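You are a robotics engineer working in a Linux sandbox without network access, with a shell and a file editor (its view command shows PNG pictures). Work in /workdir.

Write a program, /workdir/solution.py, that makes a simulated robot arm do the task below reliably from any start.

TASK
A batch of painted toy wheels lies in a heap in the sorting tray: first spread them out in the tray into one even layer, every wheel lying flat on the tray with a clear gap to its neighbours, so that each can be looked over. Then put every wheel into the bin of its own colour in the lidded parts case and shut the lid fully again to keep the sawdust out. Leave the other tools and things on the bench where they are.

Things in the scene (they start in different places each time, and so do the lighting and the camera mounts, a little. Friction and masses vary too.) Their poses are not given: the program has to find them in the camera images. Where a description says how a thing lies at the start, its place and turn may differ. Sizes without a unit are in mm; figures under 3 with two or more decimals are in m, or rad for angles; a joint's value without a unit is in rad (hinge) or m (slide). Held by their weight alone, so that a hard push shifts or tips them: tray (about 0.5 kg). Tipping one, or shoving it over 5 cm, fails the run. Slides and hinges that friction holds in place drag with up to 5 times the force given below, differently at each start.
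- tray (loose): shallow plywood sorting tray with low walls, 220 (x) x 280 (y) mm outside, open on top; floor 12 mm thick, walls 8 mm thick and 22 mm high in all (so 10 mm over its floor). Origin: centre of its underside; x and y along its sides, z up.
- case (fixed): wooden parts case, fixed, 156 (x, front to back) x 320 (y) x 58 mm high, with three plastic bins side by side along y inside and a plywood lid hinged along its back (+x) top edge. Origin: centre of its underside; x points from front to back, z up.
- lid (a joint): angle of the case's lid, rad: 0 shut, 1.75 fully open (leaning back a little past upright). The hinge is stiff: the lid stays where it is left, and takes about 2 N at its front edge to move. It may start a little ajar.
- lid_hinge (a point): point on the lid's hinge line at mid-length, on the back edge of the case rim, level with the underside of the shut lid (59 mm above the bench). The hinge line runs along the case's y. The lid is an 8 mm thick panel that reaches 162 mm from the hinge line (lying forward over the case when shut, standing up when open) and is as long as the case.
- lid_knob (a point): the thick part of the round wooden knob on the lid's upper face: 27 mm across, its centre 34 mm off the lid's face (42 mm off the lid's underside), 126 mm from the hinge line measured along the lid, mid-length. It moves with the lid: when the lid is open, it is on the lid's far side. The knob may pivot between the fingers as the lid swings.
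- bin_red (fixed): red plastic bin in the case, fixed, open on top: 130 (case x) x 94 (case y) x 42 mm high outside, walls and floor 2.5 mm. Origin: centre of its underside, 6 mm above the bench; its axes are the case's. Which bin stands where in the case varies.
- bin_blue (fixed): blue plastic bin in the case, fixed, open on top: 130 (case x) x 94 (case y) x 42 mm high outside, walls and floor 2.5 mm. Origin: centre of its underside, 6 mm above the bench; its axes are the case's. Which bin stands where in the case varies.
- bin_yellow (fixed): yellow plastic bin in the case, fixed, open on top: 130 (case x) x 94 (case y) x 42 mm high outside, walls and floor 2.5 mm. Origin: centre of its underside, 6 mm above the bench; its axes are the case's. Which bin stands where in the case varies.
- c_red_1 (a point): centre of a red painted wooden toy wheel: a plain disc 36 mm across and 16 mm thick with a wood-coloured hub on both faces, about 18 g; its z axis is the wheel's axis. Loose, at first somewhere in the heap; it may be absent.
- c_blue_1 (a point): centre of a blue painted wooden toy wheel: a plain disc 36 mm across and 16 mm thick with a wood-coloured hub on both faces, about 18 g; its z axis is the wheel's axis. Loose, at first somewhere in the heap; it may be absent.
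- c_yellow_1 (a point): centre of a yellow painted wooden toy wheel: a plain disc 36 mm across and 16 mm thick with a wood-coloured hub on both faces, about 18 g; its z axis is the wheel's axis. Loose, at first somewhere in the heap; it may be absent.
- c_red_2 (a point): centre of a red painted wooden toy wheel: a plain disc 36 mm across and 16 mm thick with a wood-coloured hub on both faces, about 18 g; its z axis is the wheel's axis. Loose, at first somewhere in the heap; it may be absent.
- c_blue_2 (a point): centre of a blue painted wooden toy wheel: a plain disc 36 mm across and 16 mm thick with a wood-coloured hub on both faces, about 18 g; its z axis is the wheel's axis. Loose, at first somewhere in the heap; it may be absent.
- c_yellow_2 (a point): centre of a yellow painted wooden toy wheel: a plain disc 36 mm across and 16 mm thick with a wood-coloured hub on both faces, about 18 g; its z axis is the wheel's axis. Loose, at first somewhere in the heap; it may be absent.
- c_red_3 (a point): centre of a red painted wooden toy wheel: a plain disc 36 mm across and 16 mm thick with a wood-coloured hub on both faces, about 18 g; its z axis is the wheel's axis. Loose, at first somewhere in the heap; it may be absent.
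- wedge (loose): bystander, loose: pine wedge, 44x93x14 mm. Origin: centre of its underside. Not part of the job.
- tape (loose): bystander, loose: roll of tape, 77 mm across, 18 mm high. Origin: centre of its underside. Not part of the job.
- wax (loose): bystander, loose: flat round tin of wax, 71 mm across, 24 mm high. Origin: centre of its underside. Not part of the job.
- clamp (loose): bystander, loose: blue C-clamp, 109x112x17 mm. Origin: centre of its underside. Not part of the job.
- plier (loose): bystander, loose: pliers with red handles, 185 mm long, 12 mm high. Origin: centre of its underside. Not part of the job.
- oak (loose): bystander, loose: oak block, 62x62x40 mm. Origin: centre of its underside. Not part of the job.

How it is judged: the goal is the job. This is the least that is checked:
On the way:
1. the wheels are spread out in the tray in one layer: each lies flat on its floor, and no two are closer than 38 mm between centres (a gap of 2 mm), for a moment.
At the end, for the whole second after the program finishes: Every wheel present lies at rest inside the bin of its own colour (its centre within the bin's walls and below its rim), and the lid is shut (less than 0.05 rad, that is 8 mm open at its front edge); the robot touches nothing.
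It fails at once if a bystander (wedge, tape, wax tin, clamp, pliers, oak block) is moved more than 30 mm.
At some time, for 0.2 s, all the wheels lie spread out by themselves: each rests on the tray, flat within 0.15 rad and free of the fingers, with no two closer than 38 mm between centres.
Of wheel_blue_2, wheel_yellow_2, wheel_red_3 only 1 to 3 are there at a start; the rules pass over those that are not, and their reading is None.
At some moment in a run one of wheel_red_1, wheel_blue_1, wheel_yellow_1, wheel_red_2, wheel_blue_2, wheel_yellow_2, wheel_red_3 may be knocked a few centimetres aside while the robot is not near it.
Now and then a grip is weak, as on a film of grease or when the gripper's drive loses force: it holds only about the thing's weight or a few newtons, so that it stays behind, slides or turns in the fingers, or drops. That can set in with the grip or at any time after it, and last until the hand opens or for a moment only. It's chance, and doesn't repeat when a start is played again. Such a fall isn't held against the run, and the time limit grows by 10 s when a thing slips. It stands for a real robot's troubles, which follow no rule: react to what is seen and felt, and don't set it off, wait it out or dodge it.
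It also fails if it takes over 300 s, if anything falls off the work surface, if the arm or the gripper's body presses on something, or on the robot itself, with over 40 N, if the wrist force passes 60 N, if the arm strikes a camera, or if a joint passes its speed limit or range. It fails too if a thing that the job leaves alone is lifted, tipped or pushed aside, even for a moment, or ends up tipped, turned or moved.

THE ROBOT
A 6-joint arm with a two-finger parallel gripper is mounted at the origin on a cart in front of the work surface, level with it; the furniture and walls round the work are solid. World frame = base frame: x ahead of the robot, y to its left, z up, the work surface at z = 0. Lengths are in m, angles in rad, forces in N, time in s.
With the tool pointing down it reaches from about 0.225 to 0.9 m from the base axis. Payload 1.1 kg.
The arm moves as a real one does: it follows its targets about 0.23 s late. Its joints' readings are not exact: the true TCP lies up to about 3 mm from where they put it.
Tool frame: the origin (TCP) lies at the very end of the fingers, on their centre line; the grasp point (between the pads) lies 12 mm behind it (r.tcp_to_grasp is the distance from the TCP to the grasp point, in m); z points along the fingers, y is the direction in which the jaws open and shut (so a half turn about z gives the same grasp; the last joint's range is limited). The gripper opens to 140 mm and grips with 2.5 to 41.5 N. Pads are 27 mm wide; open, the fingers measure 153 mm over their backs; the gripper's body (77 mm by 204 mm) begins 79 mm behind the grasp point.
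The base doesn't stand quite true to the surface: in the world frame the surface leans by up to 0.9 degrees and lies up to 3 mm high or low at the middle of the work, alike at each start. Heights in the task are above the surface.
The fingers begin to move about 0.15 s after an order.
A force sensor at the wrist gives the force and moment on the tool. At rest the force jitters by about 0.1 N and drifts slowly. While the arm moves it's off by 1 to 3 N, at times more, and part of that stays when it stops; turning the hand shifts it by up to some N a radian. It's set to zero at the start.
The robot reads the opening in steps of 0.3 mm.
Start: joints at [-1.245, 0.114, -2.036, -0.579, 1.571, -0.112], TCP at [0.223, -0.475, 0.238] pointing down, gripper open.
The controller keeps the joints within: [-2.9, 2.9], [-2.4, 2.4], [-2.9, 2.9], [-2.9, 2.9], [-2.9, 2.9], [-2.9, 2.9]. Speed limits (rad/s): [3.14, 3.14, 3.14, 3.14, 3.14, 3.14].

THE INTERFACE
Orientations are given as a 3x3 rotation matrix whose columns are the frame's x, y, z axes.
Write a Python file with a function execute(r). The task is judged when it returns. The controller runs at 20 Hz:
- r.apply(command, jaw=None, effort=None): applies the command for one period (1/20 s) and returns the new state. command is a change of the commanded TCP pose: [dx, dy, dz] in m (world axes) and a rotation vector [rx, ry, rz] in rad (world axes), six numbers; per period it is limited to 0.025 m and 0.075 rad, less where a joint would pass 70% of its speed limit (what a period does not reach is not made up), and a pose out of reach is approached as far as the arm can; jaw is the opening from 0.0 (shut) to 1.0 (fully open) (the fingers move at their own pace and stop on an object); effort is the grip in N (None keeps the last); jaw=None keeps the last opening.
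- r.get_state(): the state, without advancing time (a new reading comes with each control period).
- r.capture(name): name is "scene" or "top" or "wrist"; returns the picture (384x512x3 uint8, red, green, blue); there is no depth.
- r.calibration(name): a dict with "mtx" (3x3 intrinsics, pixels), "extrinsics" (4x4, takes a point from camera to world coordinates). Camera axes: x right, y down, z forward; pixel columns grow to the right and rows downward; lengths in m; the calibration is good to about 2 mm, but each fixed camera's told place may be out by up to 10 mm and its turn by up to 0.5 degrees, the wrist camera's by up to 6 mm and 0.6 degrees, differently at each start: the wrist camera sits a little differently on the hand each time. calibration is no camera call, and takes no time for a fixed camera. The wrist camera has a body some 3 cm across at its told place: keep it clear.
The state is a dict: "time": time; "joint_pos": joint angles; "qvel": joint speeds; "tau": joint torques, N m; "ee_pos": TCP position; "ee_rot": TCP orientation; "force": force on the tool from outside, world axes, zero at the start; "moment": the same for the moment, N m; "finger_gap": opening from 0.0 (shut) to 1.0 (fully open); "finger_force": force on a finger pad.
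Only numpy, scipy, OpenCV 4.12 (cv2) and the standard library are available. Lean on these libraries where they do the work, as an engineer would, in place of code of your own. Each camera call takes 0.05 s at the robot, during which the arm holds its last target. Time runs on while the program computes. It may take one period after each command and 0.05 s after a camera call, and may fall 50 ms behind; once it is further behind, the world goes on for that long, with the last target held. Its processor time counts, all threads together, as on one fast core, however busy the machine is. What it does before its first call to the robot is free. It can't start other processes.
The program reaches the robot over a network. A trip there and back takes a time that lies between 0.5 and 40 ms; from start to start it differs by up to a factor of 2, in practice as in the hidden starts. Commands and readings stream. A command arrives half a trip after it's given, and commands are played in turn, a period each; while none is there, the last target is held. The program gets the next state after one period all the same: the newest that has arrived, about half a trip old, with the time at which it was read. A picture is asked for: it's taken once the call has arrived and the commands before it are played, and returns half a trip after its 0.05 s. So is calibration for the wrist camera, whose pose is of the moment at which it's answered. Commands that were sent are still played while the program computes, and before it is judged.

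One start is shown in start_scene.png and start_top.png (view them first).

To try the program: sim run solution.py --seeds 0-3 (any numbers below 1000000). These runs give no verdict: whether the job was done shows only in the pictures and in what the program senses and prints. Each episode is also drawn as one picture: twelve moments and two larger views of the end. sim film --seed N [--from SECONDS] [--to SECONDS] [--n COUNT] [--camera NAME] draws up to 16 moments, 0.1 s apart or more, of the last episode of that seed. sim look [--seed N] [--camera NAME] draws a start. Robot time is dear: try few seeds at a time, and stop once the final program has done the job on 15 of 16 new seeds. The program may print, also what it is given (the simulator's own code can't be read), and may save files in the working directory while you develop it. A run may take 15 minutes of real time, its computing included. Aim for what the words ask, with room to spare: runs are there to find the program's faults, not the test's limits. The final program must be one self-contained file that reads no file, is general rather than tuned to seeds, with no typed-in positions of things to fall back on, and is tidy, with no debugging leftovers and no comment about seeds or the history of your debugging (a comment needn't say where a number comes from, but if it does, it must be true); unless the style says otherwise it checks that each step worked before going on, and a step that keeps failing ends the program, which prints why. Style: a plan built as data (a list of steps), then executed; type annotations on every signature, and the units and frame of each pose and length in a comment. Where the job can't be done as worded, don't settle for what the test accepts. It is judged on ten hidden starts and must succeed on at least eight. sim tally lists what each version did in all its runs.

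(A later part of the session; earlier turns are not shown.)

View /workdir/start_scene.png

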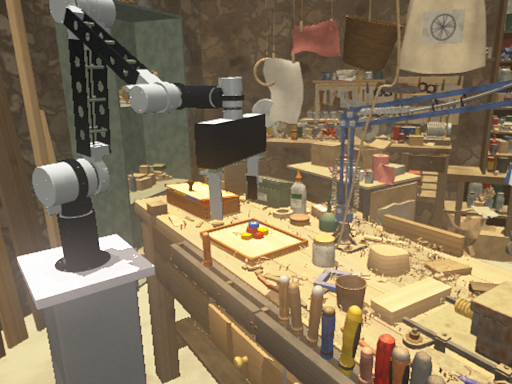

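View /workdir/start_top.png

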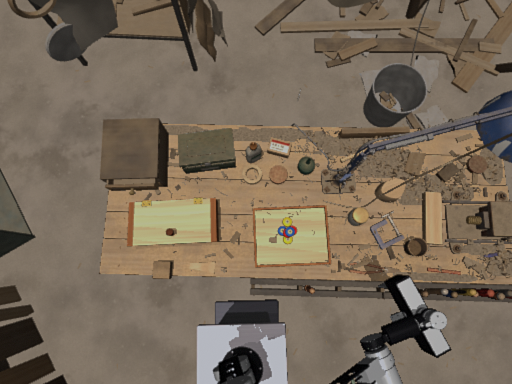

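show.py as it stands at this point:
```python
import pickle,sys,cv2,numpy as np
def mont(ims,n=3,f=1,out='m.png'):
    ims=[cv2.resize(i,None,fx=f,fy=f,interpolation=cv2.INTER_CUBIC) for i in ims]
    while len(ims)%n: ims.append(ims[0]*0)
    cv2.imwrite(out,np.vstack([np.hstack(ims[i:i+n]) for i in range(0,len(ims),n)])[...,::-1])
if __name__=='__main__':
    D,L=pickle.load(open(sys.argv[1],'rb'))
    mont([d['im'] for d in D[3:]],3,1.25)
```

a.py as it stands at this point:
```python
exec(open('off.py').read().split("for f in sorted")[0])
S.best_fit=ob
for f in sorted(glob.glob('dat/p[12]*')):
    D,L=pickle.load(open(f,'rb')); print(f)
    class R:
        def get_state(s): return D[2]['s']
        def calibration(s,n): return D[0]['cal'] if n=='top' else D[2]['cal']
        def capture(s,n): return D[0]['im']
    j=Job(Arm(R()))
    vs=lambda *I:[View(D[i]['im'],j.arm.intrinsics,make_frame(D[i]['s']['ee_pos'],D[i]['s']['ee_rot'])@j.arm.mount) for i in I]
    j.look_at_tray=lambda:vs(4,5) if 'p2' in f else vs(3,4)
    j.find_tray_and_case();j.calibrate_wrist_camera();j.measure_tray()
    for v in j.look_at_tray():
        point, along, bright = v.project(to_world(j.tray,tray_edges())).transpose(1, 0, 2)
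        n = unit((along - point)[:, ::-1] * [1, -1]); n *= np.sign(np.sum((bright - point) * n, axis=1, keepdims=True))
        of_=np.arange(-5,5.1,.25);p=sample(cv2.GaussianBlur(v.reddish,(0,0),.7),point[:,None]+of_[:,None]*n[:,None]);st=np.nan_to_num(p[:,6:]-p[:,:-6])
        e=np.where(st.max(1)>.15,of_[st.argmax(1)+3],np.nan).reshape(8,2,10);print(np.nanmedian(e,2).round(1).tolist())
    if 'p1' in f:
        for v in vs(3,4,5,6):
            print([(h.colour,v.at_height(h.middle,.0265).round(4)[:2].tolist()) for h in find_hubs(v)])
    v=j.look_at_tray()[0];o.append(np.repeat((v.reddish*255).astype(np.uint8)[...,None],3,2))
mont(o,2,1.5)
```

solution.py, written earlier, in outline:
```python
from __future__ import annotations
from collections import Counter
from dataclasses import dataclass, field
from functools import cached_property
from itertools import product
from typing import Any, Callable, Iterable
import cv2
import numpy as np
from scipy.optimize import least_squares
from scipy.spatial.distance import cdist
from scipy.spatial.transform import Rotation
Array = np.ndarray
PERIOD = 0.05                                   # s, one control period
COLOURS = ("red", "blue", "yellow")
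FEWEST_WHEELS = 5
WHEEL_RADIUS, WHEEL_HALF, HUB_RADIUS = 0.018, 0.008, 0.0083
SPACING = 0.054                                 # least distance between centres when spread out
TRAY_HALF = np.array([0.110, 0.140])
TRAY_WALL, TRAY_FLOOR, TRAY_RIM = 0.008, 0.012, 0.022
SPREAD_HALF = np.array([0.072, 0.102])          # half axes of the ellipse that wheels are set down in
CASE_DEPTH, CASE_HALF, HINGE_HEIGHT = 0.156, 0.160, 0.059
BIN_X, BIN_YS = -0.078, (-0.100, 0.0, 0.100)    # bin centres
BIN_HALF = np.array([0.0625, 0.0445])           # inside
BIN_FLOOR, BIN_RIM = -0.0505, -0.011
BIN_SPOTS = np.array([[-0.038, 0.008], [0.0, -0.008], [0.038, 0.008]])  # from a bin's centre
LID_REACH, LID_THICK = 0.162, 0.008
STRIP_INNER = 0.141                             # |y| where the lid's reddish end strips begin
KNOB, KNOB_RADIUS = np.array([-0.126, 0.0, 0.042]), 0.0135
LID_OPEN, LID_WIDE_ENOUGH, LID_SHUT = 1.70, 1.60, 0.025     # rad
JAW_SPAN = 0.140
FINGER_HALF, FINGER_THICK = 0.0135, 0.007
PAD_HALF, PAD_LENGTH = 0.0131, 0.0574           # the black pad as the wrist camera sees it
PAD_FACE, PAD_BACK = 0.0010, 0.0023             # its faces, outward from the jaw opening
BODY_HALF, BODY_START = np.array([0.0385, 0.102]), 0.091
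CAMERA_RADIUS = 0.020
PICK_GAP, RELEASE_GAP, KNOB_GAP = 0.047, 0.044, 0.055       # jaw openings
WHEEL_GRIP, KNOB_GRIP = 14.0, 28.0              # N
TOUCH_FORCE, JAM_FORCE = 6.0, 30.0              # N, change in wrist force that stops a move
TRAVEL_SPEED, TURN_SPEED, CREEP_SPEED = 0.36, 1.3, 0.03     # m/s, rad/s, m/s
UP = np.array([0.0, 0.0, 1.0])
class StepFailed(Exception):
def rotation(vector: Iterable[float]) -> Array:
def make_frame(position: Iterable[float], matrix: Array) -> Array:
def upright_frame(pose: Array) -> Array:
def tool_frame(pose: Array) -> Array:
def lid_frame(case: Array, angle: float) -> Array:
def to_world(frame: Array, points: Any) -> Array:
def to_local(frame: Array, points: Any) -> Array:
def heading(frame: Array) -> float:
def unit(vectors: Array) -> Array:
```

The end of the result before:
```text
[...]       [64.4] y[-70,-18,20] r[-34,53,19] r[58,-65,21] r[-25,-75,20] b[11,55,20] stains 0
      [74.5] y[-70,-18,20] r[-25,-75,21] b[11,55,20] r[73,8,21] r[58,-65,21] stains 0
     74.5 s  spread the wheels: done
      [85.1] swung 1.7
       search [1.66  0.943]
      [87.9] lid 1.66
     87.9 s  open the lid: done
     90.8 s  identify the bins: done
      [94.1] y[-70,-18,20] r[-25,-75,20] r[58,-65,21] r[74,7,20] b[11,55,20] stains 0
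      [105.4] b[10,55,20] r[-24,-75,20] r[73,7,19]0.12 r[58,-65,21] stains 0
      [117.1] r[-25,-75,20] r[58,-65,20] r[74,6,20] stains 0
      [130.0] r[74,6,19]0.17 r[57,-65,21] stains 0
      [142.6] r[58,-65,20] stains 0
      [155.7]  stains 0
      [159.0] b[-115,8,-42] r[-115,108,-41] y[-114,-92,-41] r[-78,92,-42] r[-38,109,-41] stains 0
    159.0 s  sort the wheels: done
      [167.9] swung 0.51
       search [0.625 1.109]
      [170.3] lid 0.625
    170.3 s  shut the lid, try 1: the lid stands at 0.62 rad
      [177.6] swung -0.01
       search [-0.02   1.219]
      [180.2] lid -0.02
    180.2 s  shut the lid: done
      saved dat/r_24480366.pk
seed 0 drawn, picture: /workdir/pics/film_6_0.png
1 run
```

```bash
cd /workdir; cat > rv.py <<'E'
import pickle,sys,numpy as np,cv2
import solution as S
from solution import *
from show import mont
np.set_printoptions(precision=4,suppress=True,linewidth=170)
def load(f):
    L,V,J=pickle.load(open(f,'rb')); return L,[(v[0],View(*v[1:])) for v in V],J
def pm(v):
    p=v.paint; return (np.dstack([p['red']|p['yellow'],p['yellow'],p['blue']])*255).astype(np.uint8)
E
cat > a.py <<'E'
from rv import *
L,V,J=load('dat/r_24480366.pk')
o=[]
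for t,v in V:
    if 52<t<57: o+=[v.rgb[40:300,100:420],pm(v)[40:300,100:420]];print(t,[(h.colour,h.middle) for h in find_hubs(v)])
o+=[v.rgb[40:300,100:420] for t,v in V if 87<t<91 or 158<t<159.5 or 170<t<171][:4]
mont(o,4,1.5)
for a,b in((59.2,61.5),(79.5,85),(163,168),(175.5,177.5)):
    print()
    for l in L[(L[:,0]>a)&(L[:,0]<b)][::2]: print(round(l[0],2),l[1:4]*1e3//.1/10,(l[7:10]-l[1:4])*1e3//.1/10,l[10:13].round(1),round(l[13]*1e3,1),round(l[14],1))
E
python3 a.py
```

View /workdir/m.png

View /workdir/pics/film_6_0.png

```text
52.45 [('blue', array([241.9901,  88.7947])), ('red', array([379.5455,  96.6783])), ('red', array([244.8974, 185.4017])), ('red', array([404.393 , 193.2838])), ('yellow', array([317.9491, 231.7176]))]
53.6833 [('red', array([299.9793,  97.1379])), ('blue', array([165.6667, 150.6818])), ('red', array([330.9914, 193.7124])), ('red', array([171.8384, 197.2795])), ('yellow', array([246.5407, 232.3206]))]
54.9583 [('red', array([381.9017, 176.7627])), ('blue', array([233.8129, 210.5072])), ('red', array([230.4583, 256.7708])), ('red', array([393.1593, 273.6416])), ('yellow', array([300.1918, 300.0868]))]
56.1833 [('red', array([464.4021, 176.7251])), ('blue', array([314.2338, 210.4568])), ('red', array([307.9542, 256.7   ])), ('yellow', array([374.3538, 300.0566]))]

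59.21 [ 417.  -274.7   22.6] [-0.3 -0.4  3.8] [-1.8 -0.5  0.1] 0.6 0.0
59.31 [ 417.  -274.7   22.6] [ 0.4 -1.   2.4] [-4.4  1.2 11.3] 0.6 5.6
59.41 [ 416.7 -275.1   26.4] [ 1.2 -1.1 -1.5] [-5.   1.7 14.9] 0.6 7.4
59.51 [ 416.7 -275.1   26.4] [ 1.1 -1.1 -1.4] [-0.5 -1.3  4.5] 0.6 2.3
59.61 [ 416.7 -275.1   26.4] [ 0.5 -0.7 -1.4] [-1.2 -1.2  2.8] 0.6 1.4
59.71 [ 416.7 -275.1   26.4] [-0.1 -0.4 -1.3] [-1.5 -0.6  1. ] 0.6 0.6
59.81 [ 416.7 -275.1   26.4] [-0.4 -0.2 -1.3] [-1.9 -0.8 -0.1] 0.6 0.1
59.91 [ 416.7 -275.1   25.4] [-0.5 -0.2 -0.2] [-1.7 -0.7  0. ] 0.6 0.0
60.01 [ 416.7 -275.1   25.4] [-0.5 -0.2 -0.1] [-1.7 -0.5  0. ] 0.6 0.0
60.11 [ 416.7 -275.1   25.4] [-0.5 -0.2 -0.1] [-1.5 -0.9 -0.2] 0.6 0.0
60.21 [ 417.3 -273.7   25.4] [-1.  -1.7  0. ] [-1.7 -0.6  0. ] 0.6 0.0
60.31 [ 418.5 -271.    25.4] [-2.1 -4.4 -0.1] [-1.9 -0.7 -0.1] 0.6 0.0
60.41 [ 419.6 -268.3   25.4] [-3.1 -6.6 -0.3] [-2.2 -0.8  0.1] 0.6 0.0
60.51 [ 420.8 -265.6   25.4] [-3.3 -7.5 -0.3] [-2.2 -1.1  1.4] 0.6 0.6
60.61 [ 421.9 -262.9   25.4] [-3.2 -7.9 -0.3] [-2.5 -1.8  2.6] 0.6 1.4
60.71 [ 423.1 -260.2   25.4] [-2.9 -8.1 -0.3] [-2.9 -2.1  4.7] 0.6 2.4
60.81 [ 424.2 -257.5   25.4] [-2.8 -8.1 -0.2] [-2.7 -2.1  5.2] 0.6 2.6
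60.91 [ 425.4 -254.8   25.4] [-2.8 -7.9 -0.2] [-2.6 -2.1  5.4] 0.6 2.6
61.01 [ 426.6 -252.1   25.4] [-2.8 -7.9 -0.2] [-2.5 -2.5  5.4] 0.6 2.7
61.11 [ 426.6 -252.1   25.4] [-1.6 -5.3 -0.1] [-3.1 -2.4  5.3] 0.6 2.8
61.21 [ 426.6 -252.1   25.4] [-0.7 -3.2 -0.1] [-2.8 -2.3  5.6] 0.6 2.8
61.31 [ 426.6 -252.1   26.9] [-0.2 -2.1 -1.6] [-2.9 -1.9  5.8] 0.6 2.8
61.41 [ 426.6 -252.1   37. ] [  0.   -1.4 -11.5] [-2.3 -1.5  2.2] 0.6 1.0

79.53 [516.2 147.5 118.9] [-4.1  0.4 -6.4] [ 2.7  3.5 -8.8] 25.4 28.0
79.63 [517.9 147.7 121.1] [-5.6  0.2 -8.4] [  4.    3.8 -12.7] 25.4 28.0
79.73 [519.8 147.8 123.6] [-6.8  0.1 -9.6] [  3.6   3.1 -12.6] 25.4 28.0
79.83 [522.  148.  126.3] [ -7.9   0.  -10.6] [  3.    2.  -12.4] 25.4 28.0
79.93 [524.4 148.1 129.3] [ -9.1  -0.1 -11.6] [  1.3   2.1 -12.2] 25.4 28.0
80.03 [527.1 148.3 132.4] [ -9.7  -0.2 -11.7] [ -1.3   1.8 -11.1] 25.4 28.0
80.13 [530.  148.4 135.7] [ -9.7  -0.2 -11.1] [-3.7  1.4 -9.8] 25.4 28.0
80.23 [533.2 148.6 139.1] [ -9.7  -0.2 -10.5] [-5.7  1.1 -8.2] 25.4 28.0
80.33 [536.7 148.9 142.6] [ -9.8  -0.3 -10.1] [-7.4  1.2 -6.9] 25.4 28.0
80.43 [540.4 149.1 146.1] [-10.1  -0.4  -9.9] [-7.2  1.  -7. ] 25.4 28.0
80.53 [544.5 149.3 149.5] [-10.9  -0.5 -10. ] [-6.8  0.7 -7.3] 25.4 28.0
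80.63 [548.8 149.6 153. ] [-11.6  -0.6 -10.1] [-7.1  0.9 -7.4] 25.4 28.0
80.73 [553.4 149.9 156.3] [-12.2  -0.7  -9.9] [ -3.8   0.9 -10.7] 25.4 28.0
80.83 [558.3 150.2 159.4] [-12.5  -0.7  -9.2] [ -2.6   1.6 -13.6] 25.4 28.0
80.93 [563.6 150.5 162.3] [-13.1  -0.8  -8.7] [ -3.7   0.7 -12.7] 25.4 28.0
81.03 [568.9 150.8 165.1] [-13.5  -0.9  -8.2] [ -4.6   0.3 -11.9] 25.4 28.0
81.13 [574.5 151.2 167.7] [-13.9  -1.   -7.6] [ -5.7   0.  -10.8] 25.4 28.0
81.23 [580.2 151.5 170. ] [-14.2  -1.   -7. ] [ -6.1  -0.7 -10.1] 25.4 28.0
81.33 [586.1 151.9 172.1] [-14.5  -1.1  -6.4] [-6.8 -1.2 -9.8] 25.4 28.0
81.43 [592.  152.2 173.9] [-14.7  -1.2  -5.8] [-7.  -1.5 -9.4] 25.4 28.0
81.53 [598.  152.6 175.5] [-15.   -1.2  -5.2] [-7.3 -2.1 -9.4] 25.4 28.0
81.63 [604.1 152.9 176.7] [-15.3  -1.3  -4.6] [-8.3 -2.2 -8.7] 25.4 28.0
81.73 [610.1 153.3 177.7] [-15.4  -1.4  -4. ] [-8.  -1.9 -8.5] 25.4 28.0
81.83 [616.1 153.7 178.4] [-15.5  -1.4  -3.3] [-8.4 -2.  -9.1] 25.4 28.0
81.93 [622.1 154.  178.8] [-15.5  -1.4  -2.6] [-8.7 -2.2 -8. ] 25.4 28.0
82.03 [627.9 154.4 178.9] [-15.4  -1.5  -1.9] [-9.  -2.7 -8.7] 25.4 28.0
82.13 [633.6 154.7 178.7] [-15.2  -1.5  -1.3] [-9.7 -2.6 -8.4] 25.4 28.0
82.23 [639.1 155.  178.4] [-14.9  -1.5  -0.7] [-9.7 -2.2 -8.2] 25.4 28.0
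82.33 [644.4 155.4 177.8] [-14.5  -1.5  -0.1] [-9.5 -2.5 -7.6] 25.4 28.0
82.43 [649.5 155.7 177. ] [-14.   -1.5   0.5] [-10.   -2.8  -7.4] 25.4 28.0
82.53 [654.3 155.9 176.1] [-13.4  -1.5   0.9] [-10.3  -3.3  -6.9] 25.4 28.0
82.63 [658.9 156.2 175. ] [-12.8  -1.5   1.3] [-10.8  -2.9  -7. ] 25.4 28.0
82.73 [663.2 156.5 173.9] [-12.1  -1.5   1.7] [-10.8  -3.2  -6.7] 25.4 28.0
82.83 [667.1 156.7 172.7] [-11.4  -1.4   1.9] [-10.7  -3.3  -6.6] 25.4 28.0
82.93 [670.7 156.9 171.5] [-10.6  -1.4   2.1] [-11.1  -3.2  -6.6] 25.4 28.0
83.03 [674.  157.1 170.2] [-9.7 -1.4  2.2] [-11.1  -3.2  -5.8] 25.4 28.0
83.13 [676.9 157.3 169.1] [-8.8 -1.3  2.3] [-10.9  -3.1  -5.7] 25.4 28.0
83.23 [679.4 157.4 168. ] [-7.9 -1.3  2.2] [-11.   -3.3  -5.9] 25.4 28.0
83.33 [681.5 157.6 167. ] [-7.  -1.2  2.1] [-11.2  -3.4  -5.4] 25.4 28.0
83.43 [683.2 157.7 166.1] [-6.  -1.2  1.9] [-11.6  -2.8  -5.3] 25.4 28.0
83.53 [684.5 157.7 165.4] [-4.9 -1.1  1.6] [-11.7  -2.9  -5. ] 25.4 28.0
83.63 [685.4 157.8 164.9] [-3.9 -1.   1.2] [-11.5  -3.3  -5. ] 25.4 28.0
83.73 [685.9 157.8 164.6] [-2.8 -1.   0.8] [-11.8  -3.   -4.7] 25.4 28.0
83.83 [685.9 157.8 164.5] [-2.  -0.9  0.5] [-17.5  -4.2  -0.3] 25.4 28.0
83.93 [685.9 157.8 164.5] [-1.8 -0.9  0.4] [-20.5  -4.5   1.8] 25.4 28.0
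84.03 [685.9 157.8 164.5] [-1.7 -0.9  0.4] [-22.1  -4.9   2.6] 25.4 28.0
84.13 [685.9 157.8 164.5] [-1.5 -0.9  0.3] [-14.4  -3.5  -2.7] 25.7 14.0
84.23 [685.9 157.8 164.5] [-1.4 -0.9  0.3] [-20.9  -4.7   2.1] 25.7 14.0
84.33 [685.9 157.8 164.5] [ 3.5 -0.2  4.4] [-1.8 -0.8  0.4] 34.6 0.0
84.43 [685.9 157.8 164.5] [4.9 0.2 5.9] [-2.  -0.6  0.1] 51.4 0.0
84.53 [685.9 157.8 164.5] [3.7 0.1 4.3] [-2.  -0.8  0.2] 54.4 0.0
84.63 [685.9 157.8 164.5] [ 2.1 -0.1  2.1] [-2.5 -0.6 -0.1] 55.0 0.0
84.73 [685.9 157.8 166.3] [ 1.1 -0.2 -0.8] [-2.  -0.6 -0.1] 55.0 0.0
84.83 [685.9 157.8 177.5] [  0.6  -0.3 -12.6] [-1.9 -0.4  0.2] 55.0 0.0
84.93 [685.9 157.8 193.7] [ -1.   -0.5 -28.5] [-1.7 -0.8 -0.9] 55.0 0.0

163.02 [679.5 157.4 169.5] [-0.3 -0.1  0. ] [-2.2 -0.7 -0.1] 55.0 0.0
163.12 [679.5 157.4 169.5] [-0.2 -0.1 -0.3] [-2.1 -0.5 -0. ] 55.0 0.0
163.22 [679.5 157.4 169.5] [-0.1  0.  -0.5] [-2.1 -0.5  0.1] 46.2 0.0
163.32 [679.5 157.4 169.5] [-0.1 -0.6 -0.6] [-2.2 -8.4  0.1] 26.0 6.7
163.43 [679.5 157.4 169.5] [-0.1 -0.7 -0.6] [-4.  -2.4  2.3] 25.4 28.0
163.52 [679.5 157.4 169.5] [-0.1 -0.7 -0.6] [-4.1 -2.4  2.3] 25.4 28.0
163.62 [679.3 157.4 169.6] [ 0.1 -0.7 -0.7] [-4.1 -2.6  2.3] 25.4 28.0
163.72 [678.7 157.3 169.9] [ 0.8 -0.7 -1. ] [-3.7 -2.8  2.4] 25.4 28.0
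163.82 [677.6 157.3 170.3] [ 1.9 -0.6 -1.4] [-3.9 -3.2  3.8] 25.4 28.0
163.92 [676.1 157.2 170.9] [ 3.3 -0.5 -2. ] [ 0.3 -2.6  1. ] 25.4 28.0
164.02 [674.3 157.1 171.6] [ 4.6 -0.4 -2.4] [ 4.3 -2.  -1.8] 25.4 28.0
164.12 [672.1 156.9 172.4] [ 5.7 -0.4 -2.7] [ 4.4 -1.6 -1.8] 25.4 28.0
164.22 [669.5 156.8 173.3] [ 6.7 -0.3 -2.9] [ 4.8 -0.6 -2. ] 25.4 28.0
164.32 [666.5 156.6 174.2] [ 7.7 -0.3 -3. ] [ 4.7  0.1 -2.4] 25.4 28.0
164.42 [663.2 156.4 175.2] [ 8.7 -0.2 -3. ] [ 5.6 -0.2 -2. ] 25.4 28.0
164.52 [659.6 156.2 176.2] [ 9.7 -0.1 -3. ] [ 5.1 -0.6 -2.1] 25.4 28.0
164.62 [655.7 156.  177.1] [10.7 -0.1 -2.8] [ 5.3 -0.5 -1.8] 25.4 28.0
164.72 [651.4 155.7 177.9] [11.6  0.  -2.5] [ 5.3 -0.3 -2.1] 25.4 28.0
164.82 [646.9 155.4 178.6] [12.5  0.1 -2.1] [ 5.4 -0.1 -1.8] 25.4 28.0
164.92 [642.1 155.2 179.3] [13.3  0.1 -1.7] [ 5.1 -0.4 -0.8] 25.4 28.0
165.02 [637.  154.9 179.7] [14.2  0.2 -1.1] [ 5.7 -0.7 -0.2] 25.4 28.0
165.12 [631.8 154.5 180. ] [15.   0.2 -0.5] [ 5.8 -0.5  0. ] 25.4 28.0
165.22 [626.3 154.2 180. ] [15.7  0.3  0.3] [ 5.5 -0.4  0.5] 25.4 28.0
165.32 [620.7 153.9 179.8] [16.4  0.4  1.1] [ 5.4 -0.5  1.2] 25.4 28.0
165.42 [615.  153.5 179.4] [17.   0.4  2. ] [ 5.5 -0.6  1.4] 25.4 28.0
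165.52 [609.1 153.2 178.7] [17.6  0.5  2.9] [ 5.4 -0.2  2.3] 25.4 28.0
165.62 [603.2 152.8 177.7] [18.2  0.6  4. ] [ 5.3 -1.   2.7] 25.4 28.0
165.72 [597.2 152.5 176.4] [18.6  0.6  5.1] [ 4.9 -0.3  3.8] 25.4 28.0
165.82 [591.2 152.1 174.9] [19.1  0.7  6.2] [ 4.4 -1.1  5. ] 25.4 28.0
165.92 [585.2 151.7 173. ] [19.4  0.8  7.5] [ 4.2 -0.4  6.5] 25.4 28.0
166.02 [579.3 151.4 170.8] [19.7  0.8  8.7] [ 3.4 -1.4  7. ] 25.4 28.0
166.12 [573.5 151.  168.4] [20.   0.9 10. ] [ 3.  -1.6  8.6] 25.4 28.0
166.22 [567.8 150.7 165.6] [20.2  0.9 11.3] [ 1.7 -1.4 11.5] 25.4 28.0
166.32 [562.1 150.3 162.7] [20.4  1.  12.6] [ 1.  -2.2 13.6] 25.4 28.0
166.42 [556.7 150.  159.5] [20.6  1.1 13.9] [-0.4 -2.5 16. ] 25.4 28.0
166.52 [551.3 149.7 156.2] [20.6  1.1 15.1] [-2.6 -2.7 18.9] 25.4 28.0
166.62 [546.1 149.4 152.7] [20.6  1.2 16.2] [-5.  -3.6 21.7] 25.4 28.0
166.72 [541.1 149.1 149.1] [20.5  1.2 17.2] [-7.8 -3.7 25. ] 25.4 28.0
166.82 [536.2 148.8 145.3] [20.   1.3 17.9] [-11.3  -4.4  29.2] 25.4 28.0
166.92 [536.2 148.8 145.3] [13.6  1.  13. ] [-12.5  -3.5  26. ] 25.7 14.0
167.02 [536.2 148.8 145.3] [7.6 0.7 7.8] [-0.   0.1 -0.3] 27.2 0.0
167.12 [536.2 148.8 145.3] [0.9 0.  0.7] [-2.2 -0.7 -1.1] 44.3 0.0
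167.22 [536.2 148.8 145.3] [ 0.6 -0.3 -0.1] [-1.3 -1.4  0.9] 53.8 0.3
167.32 [536.2 148.8 145.3] [ 0.6 -0.3 -0.2] [-1.2 -1.9  1.2] 54.7 0.6
167.42 [536.2 148.8 145.3] [ 0.6 -0.3 -0.2] [-0.9 -2.1  1.7] 55.0 0.9
167.52 [536.2 148.8 151.6] [ 0.5 -0.3 -6.6] [-0.7 -2.4  1.9] 55.0 1.1
167.62 [536.2 148.8 166.2] [  0.2  -0.3 -20.9] [ 1.1 -1.8  0.1] 55.0 1.0
167.72 [536.2 148.8 182.4] [ -2.2  -0.1 -33.8] [-2.3 -0.2 -0.9] 55.0 0.0
167.82 [536.2 148.8 193.6] [ -1.9   0.2 -33.9] [-2.  -0.4 -0.1] 55.0 0.0
167.92 [536.2 148.8 195.3] [ -1.    0.5 -21.7] [-1.9 -0.1 -0.1] 55.0 0.0

175.52 [505.5 146.9 101. ] [ 6.1  1.1 10.5] [-6.1 -1.2  9. ] 25.4 28.0
175.62 [504.1 146.8  97.7] [5.4 1.1 9.9] [-6.  -0.9  9.2] 25.4 28.0
175.72 [502.8 146.7  94.7] [4.7 1.1 9.1] [-5.6 -0.9  8.5] 25.4 28.0
175.82 [501.8 146.6  92. ] [4.  1.1 8.2] [-5.  -0.6  8.2] 25.4 28.0
175.92 [501.1 146.6  89.9] [3.3 1.1 7.1] [-5.5 -0.4  7.7] 25.4 28.0
176.02 [500.5 146.6  88.3] [2.7 1.1 5.9] [-5.  -0.5  7.5] 25.4 28.0
176.12 [500.2 146.5  87.3] [2.1 1.1 4.5] [-4.9 -0.2  7.5] 25.4 28.0
176.22 [500.1 146.5  87. ] [1.5 1.1 3. ] [-4.8 -0.2  7.2] 25.4 28.0
176.32 [500.1 146.5  87. ] [1.1 1.1 1.7] [-5.1 -0.3  7.1] 25.4 28.0
176.42 [500.1 146.5  87. ] [0.8 1.1 1. ] [-5.  -0.2  6.9] 25.4 28.0
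176.52 [500.1 146.5  87. ] [0.7 1.1 0.7] [-5.  -0.2  7. ] 25.4 28.0
176.62 [500.1 146.5  87. ] [0.6 1.1 0.4] [-4.  -0.3  6.1] 25.7 14.0
176.72 [500.1 146.5  87. ] [0.4 1.  0.1] [-1.4 -0.7  0.1] 27.2 0.0
176.82 [500.1 146.5  87. ] [-0.5  0.7 -1. ] [-1.9 -0.5 -0. ] 44.3 0.0
176.92 [500.1 146.5  87. ] [-0.6  0.6 -1.2] [-2.  -0.5 -0. ] 53.8 0.0
177.02 [500.1 146.5  87. ] [-0.6  0.6 -1.2] [-1.9 -0.6 -0.1] 54.7 0.0
177.12 [500.1 146.5  87. ] [-0.6  0.6 -1.2] [-2.  -0.6 -0.2] 55.0 0.0
177.22 [500.1 146.5  93.3] [-0.6  0.5 -7.6] [-2.1 -0.4 -0. ] 55.0 0.0
177.32 [500.1 146.5 107.8] [ -1.5   0.4 -22. ] [-1.9 -0.6 -0.3] 55.0 0.0
177.42 [500.1 146.5 124. ] [ -2.3   0.2 -33.4] [-2.6 -0.6 -1.1] 55.0 0.0
```

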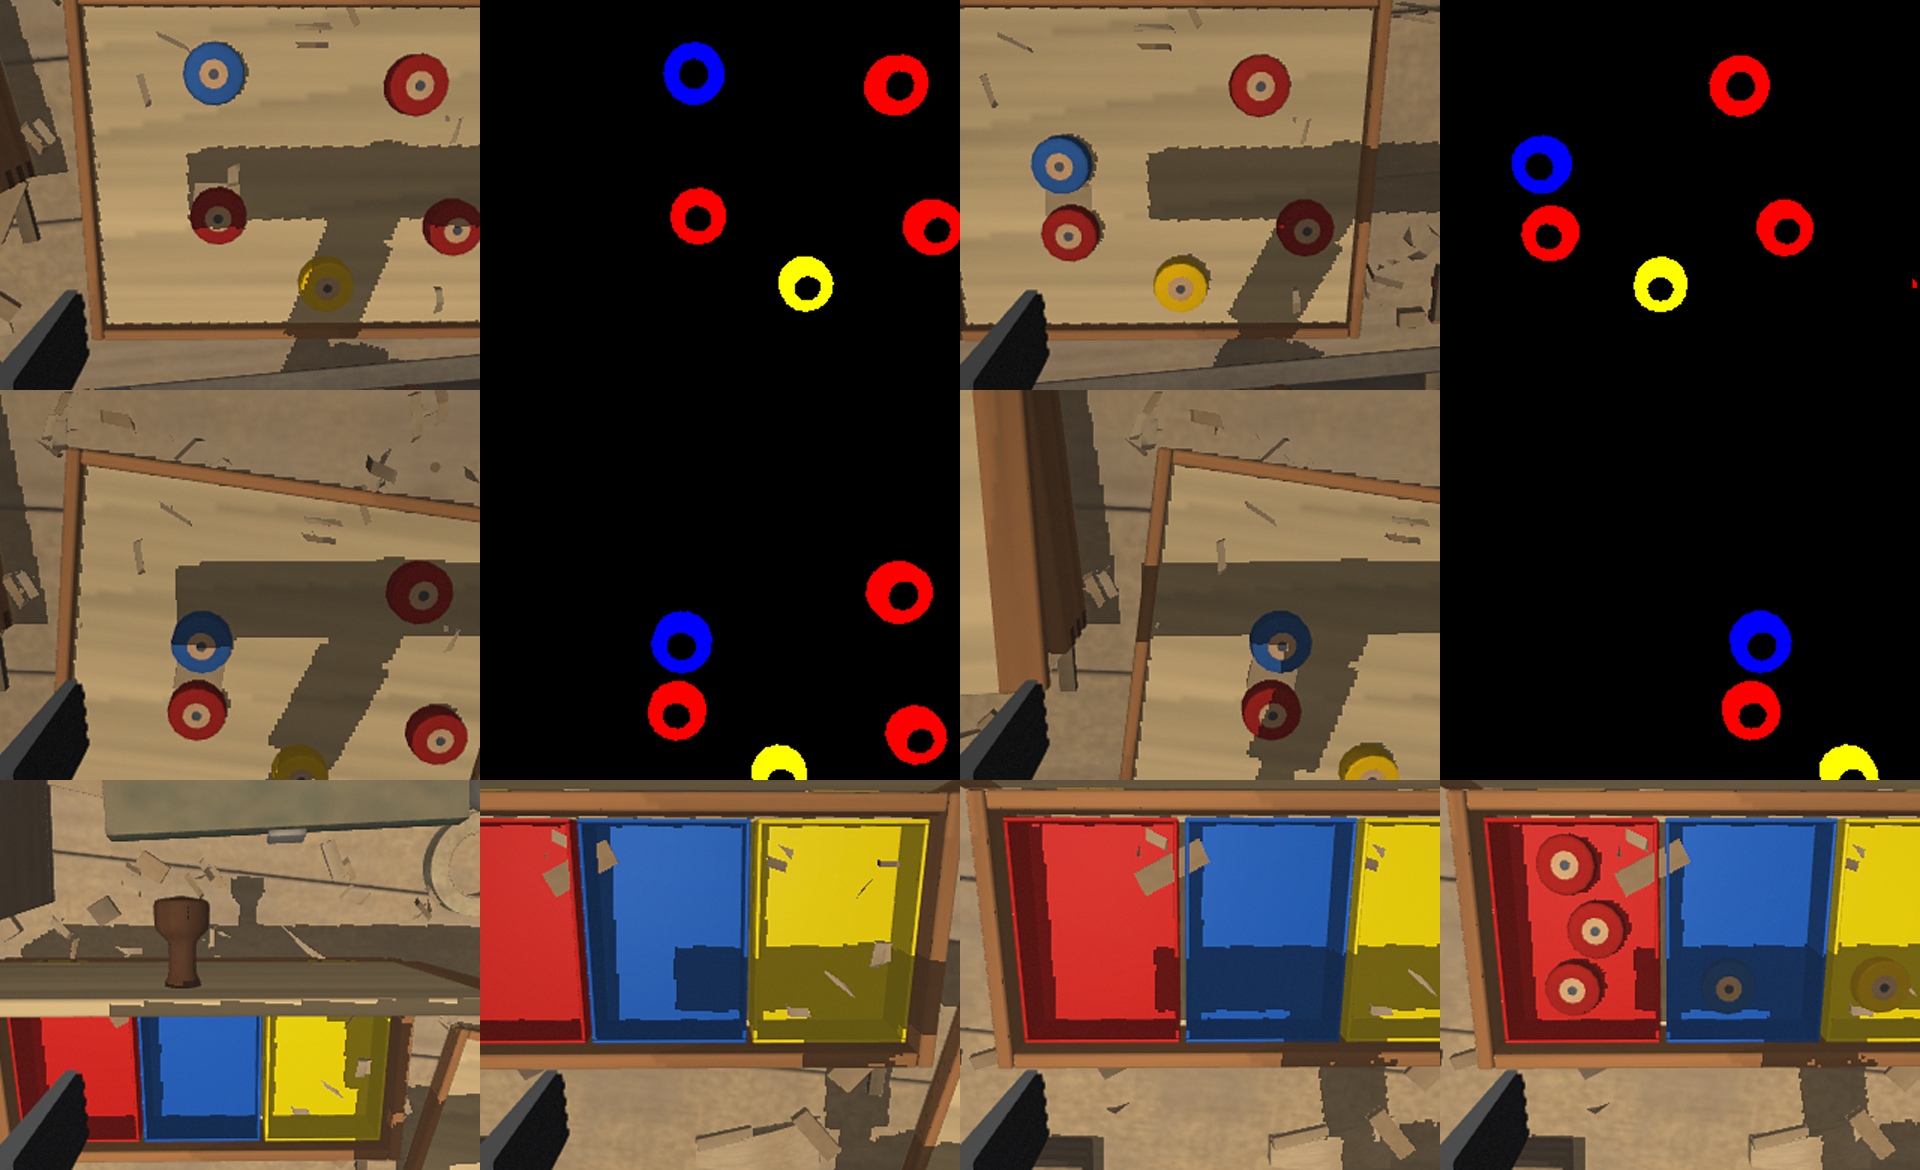

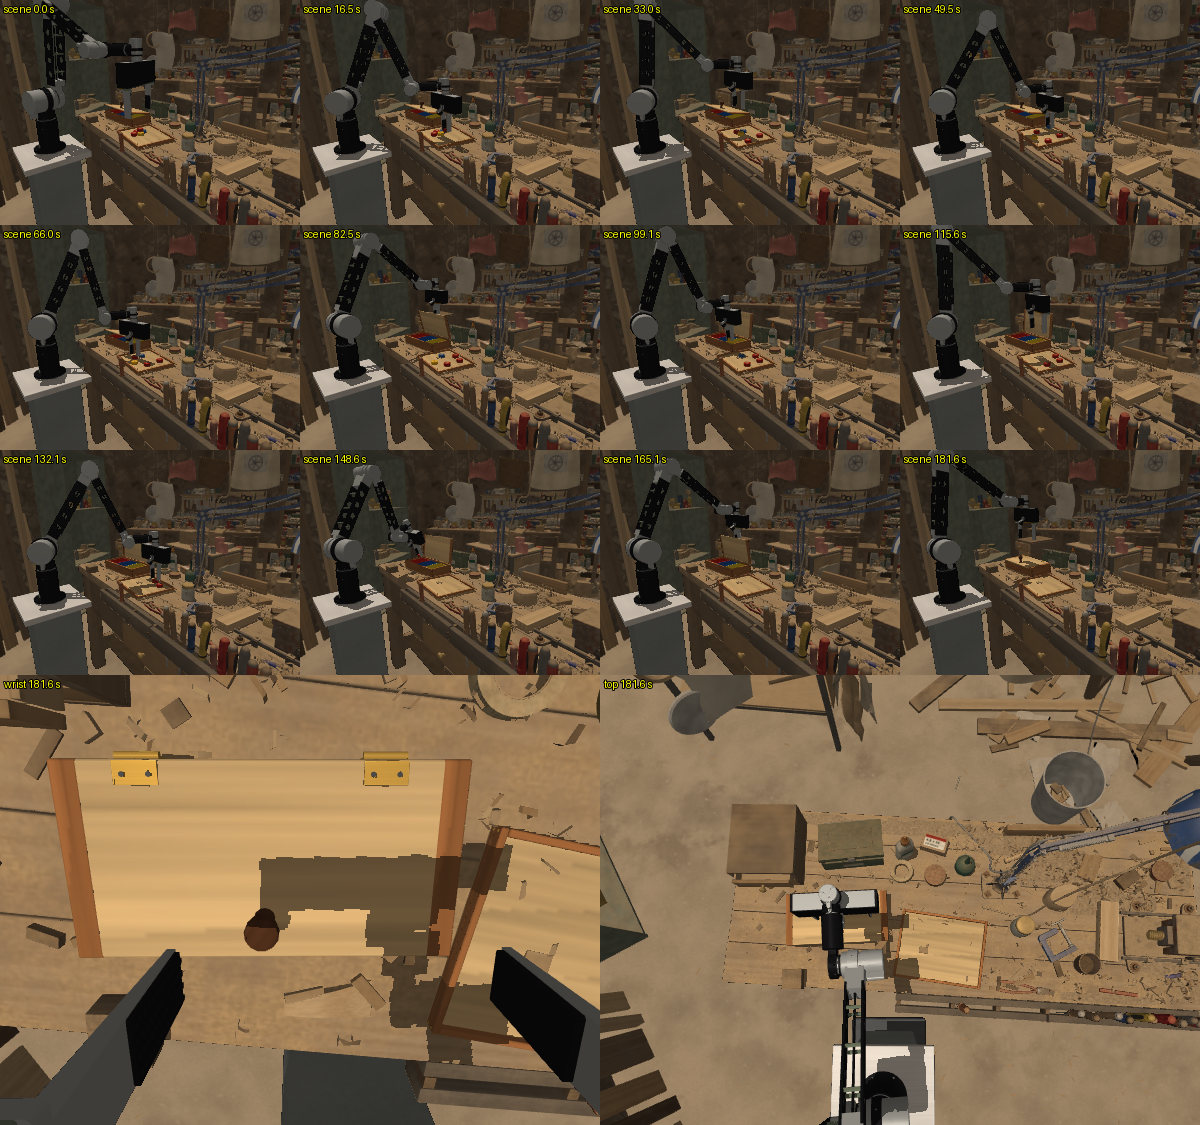

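```bash
cd /workdir; cat > a.py <<'E'
from rv import *
L,V,J=load('dat/r_24480366.pk')
case=J[-1][2];o=[]
def pts(im,v,P,c,f=4):
    for p in v.project(P): cv2.circle(im,tuple(np.round((p+.5)*f-.5).astype(int)),1,c,-1)
for (a,b),angs in (((7,9),(.204,)),((86,88),(1.66,1.75)),((168,171),(.625,)),((178,181),(0,))):
  for t,v in V:
    if a<t<b:
        im=cv2.resize(v.rgb,None,fx=4,fy=4,interpolation=2)
        for an,c in zip(angs,((0,255,0),(0,255,255))):
            lid=lid_frame(case,an);pts(im,v,knob_edges(lid,v)[:,0],c)
            for z in(0,.008):pts(im,v,to_world(lid,rectangle((-.081,0,z),(.081,.16),.003)),c)
        u=(v.project(to_world(lid,KNOB))*4).astype(int); o.append(im[max(u[1]-150,0):max(u[1]-150,0)+450,u[0]-200:u[0]+200])
mont(o,4,1.2)
E
python3 a.py
```

View /workdir/m.png

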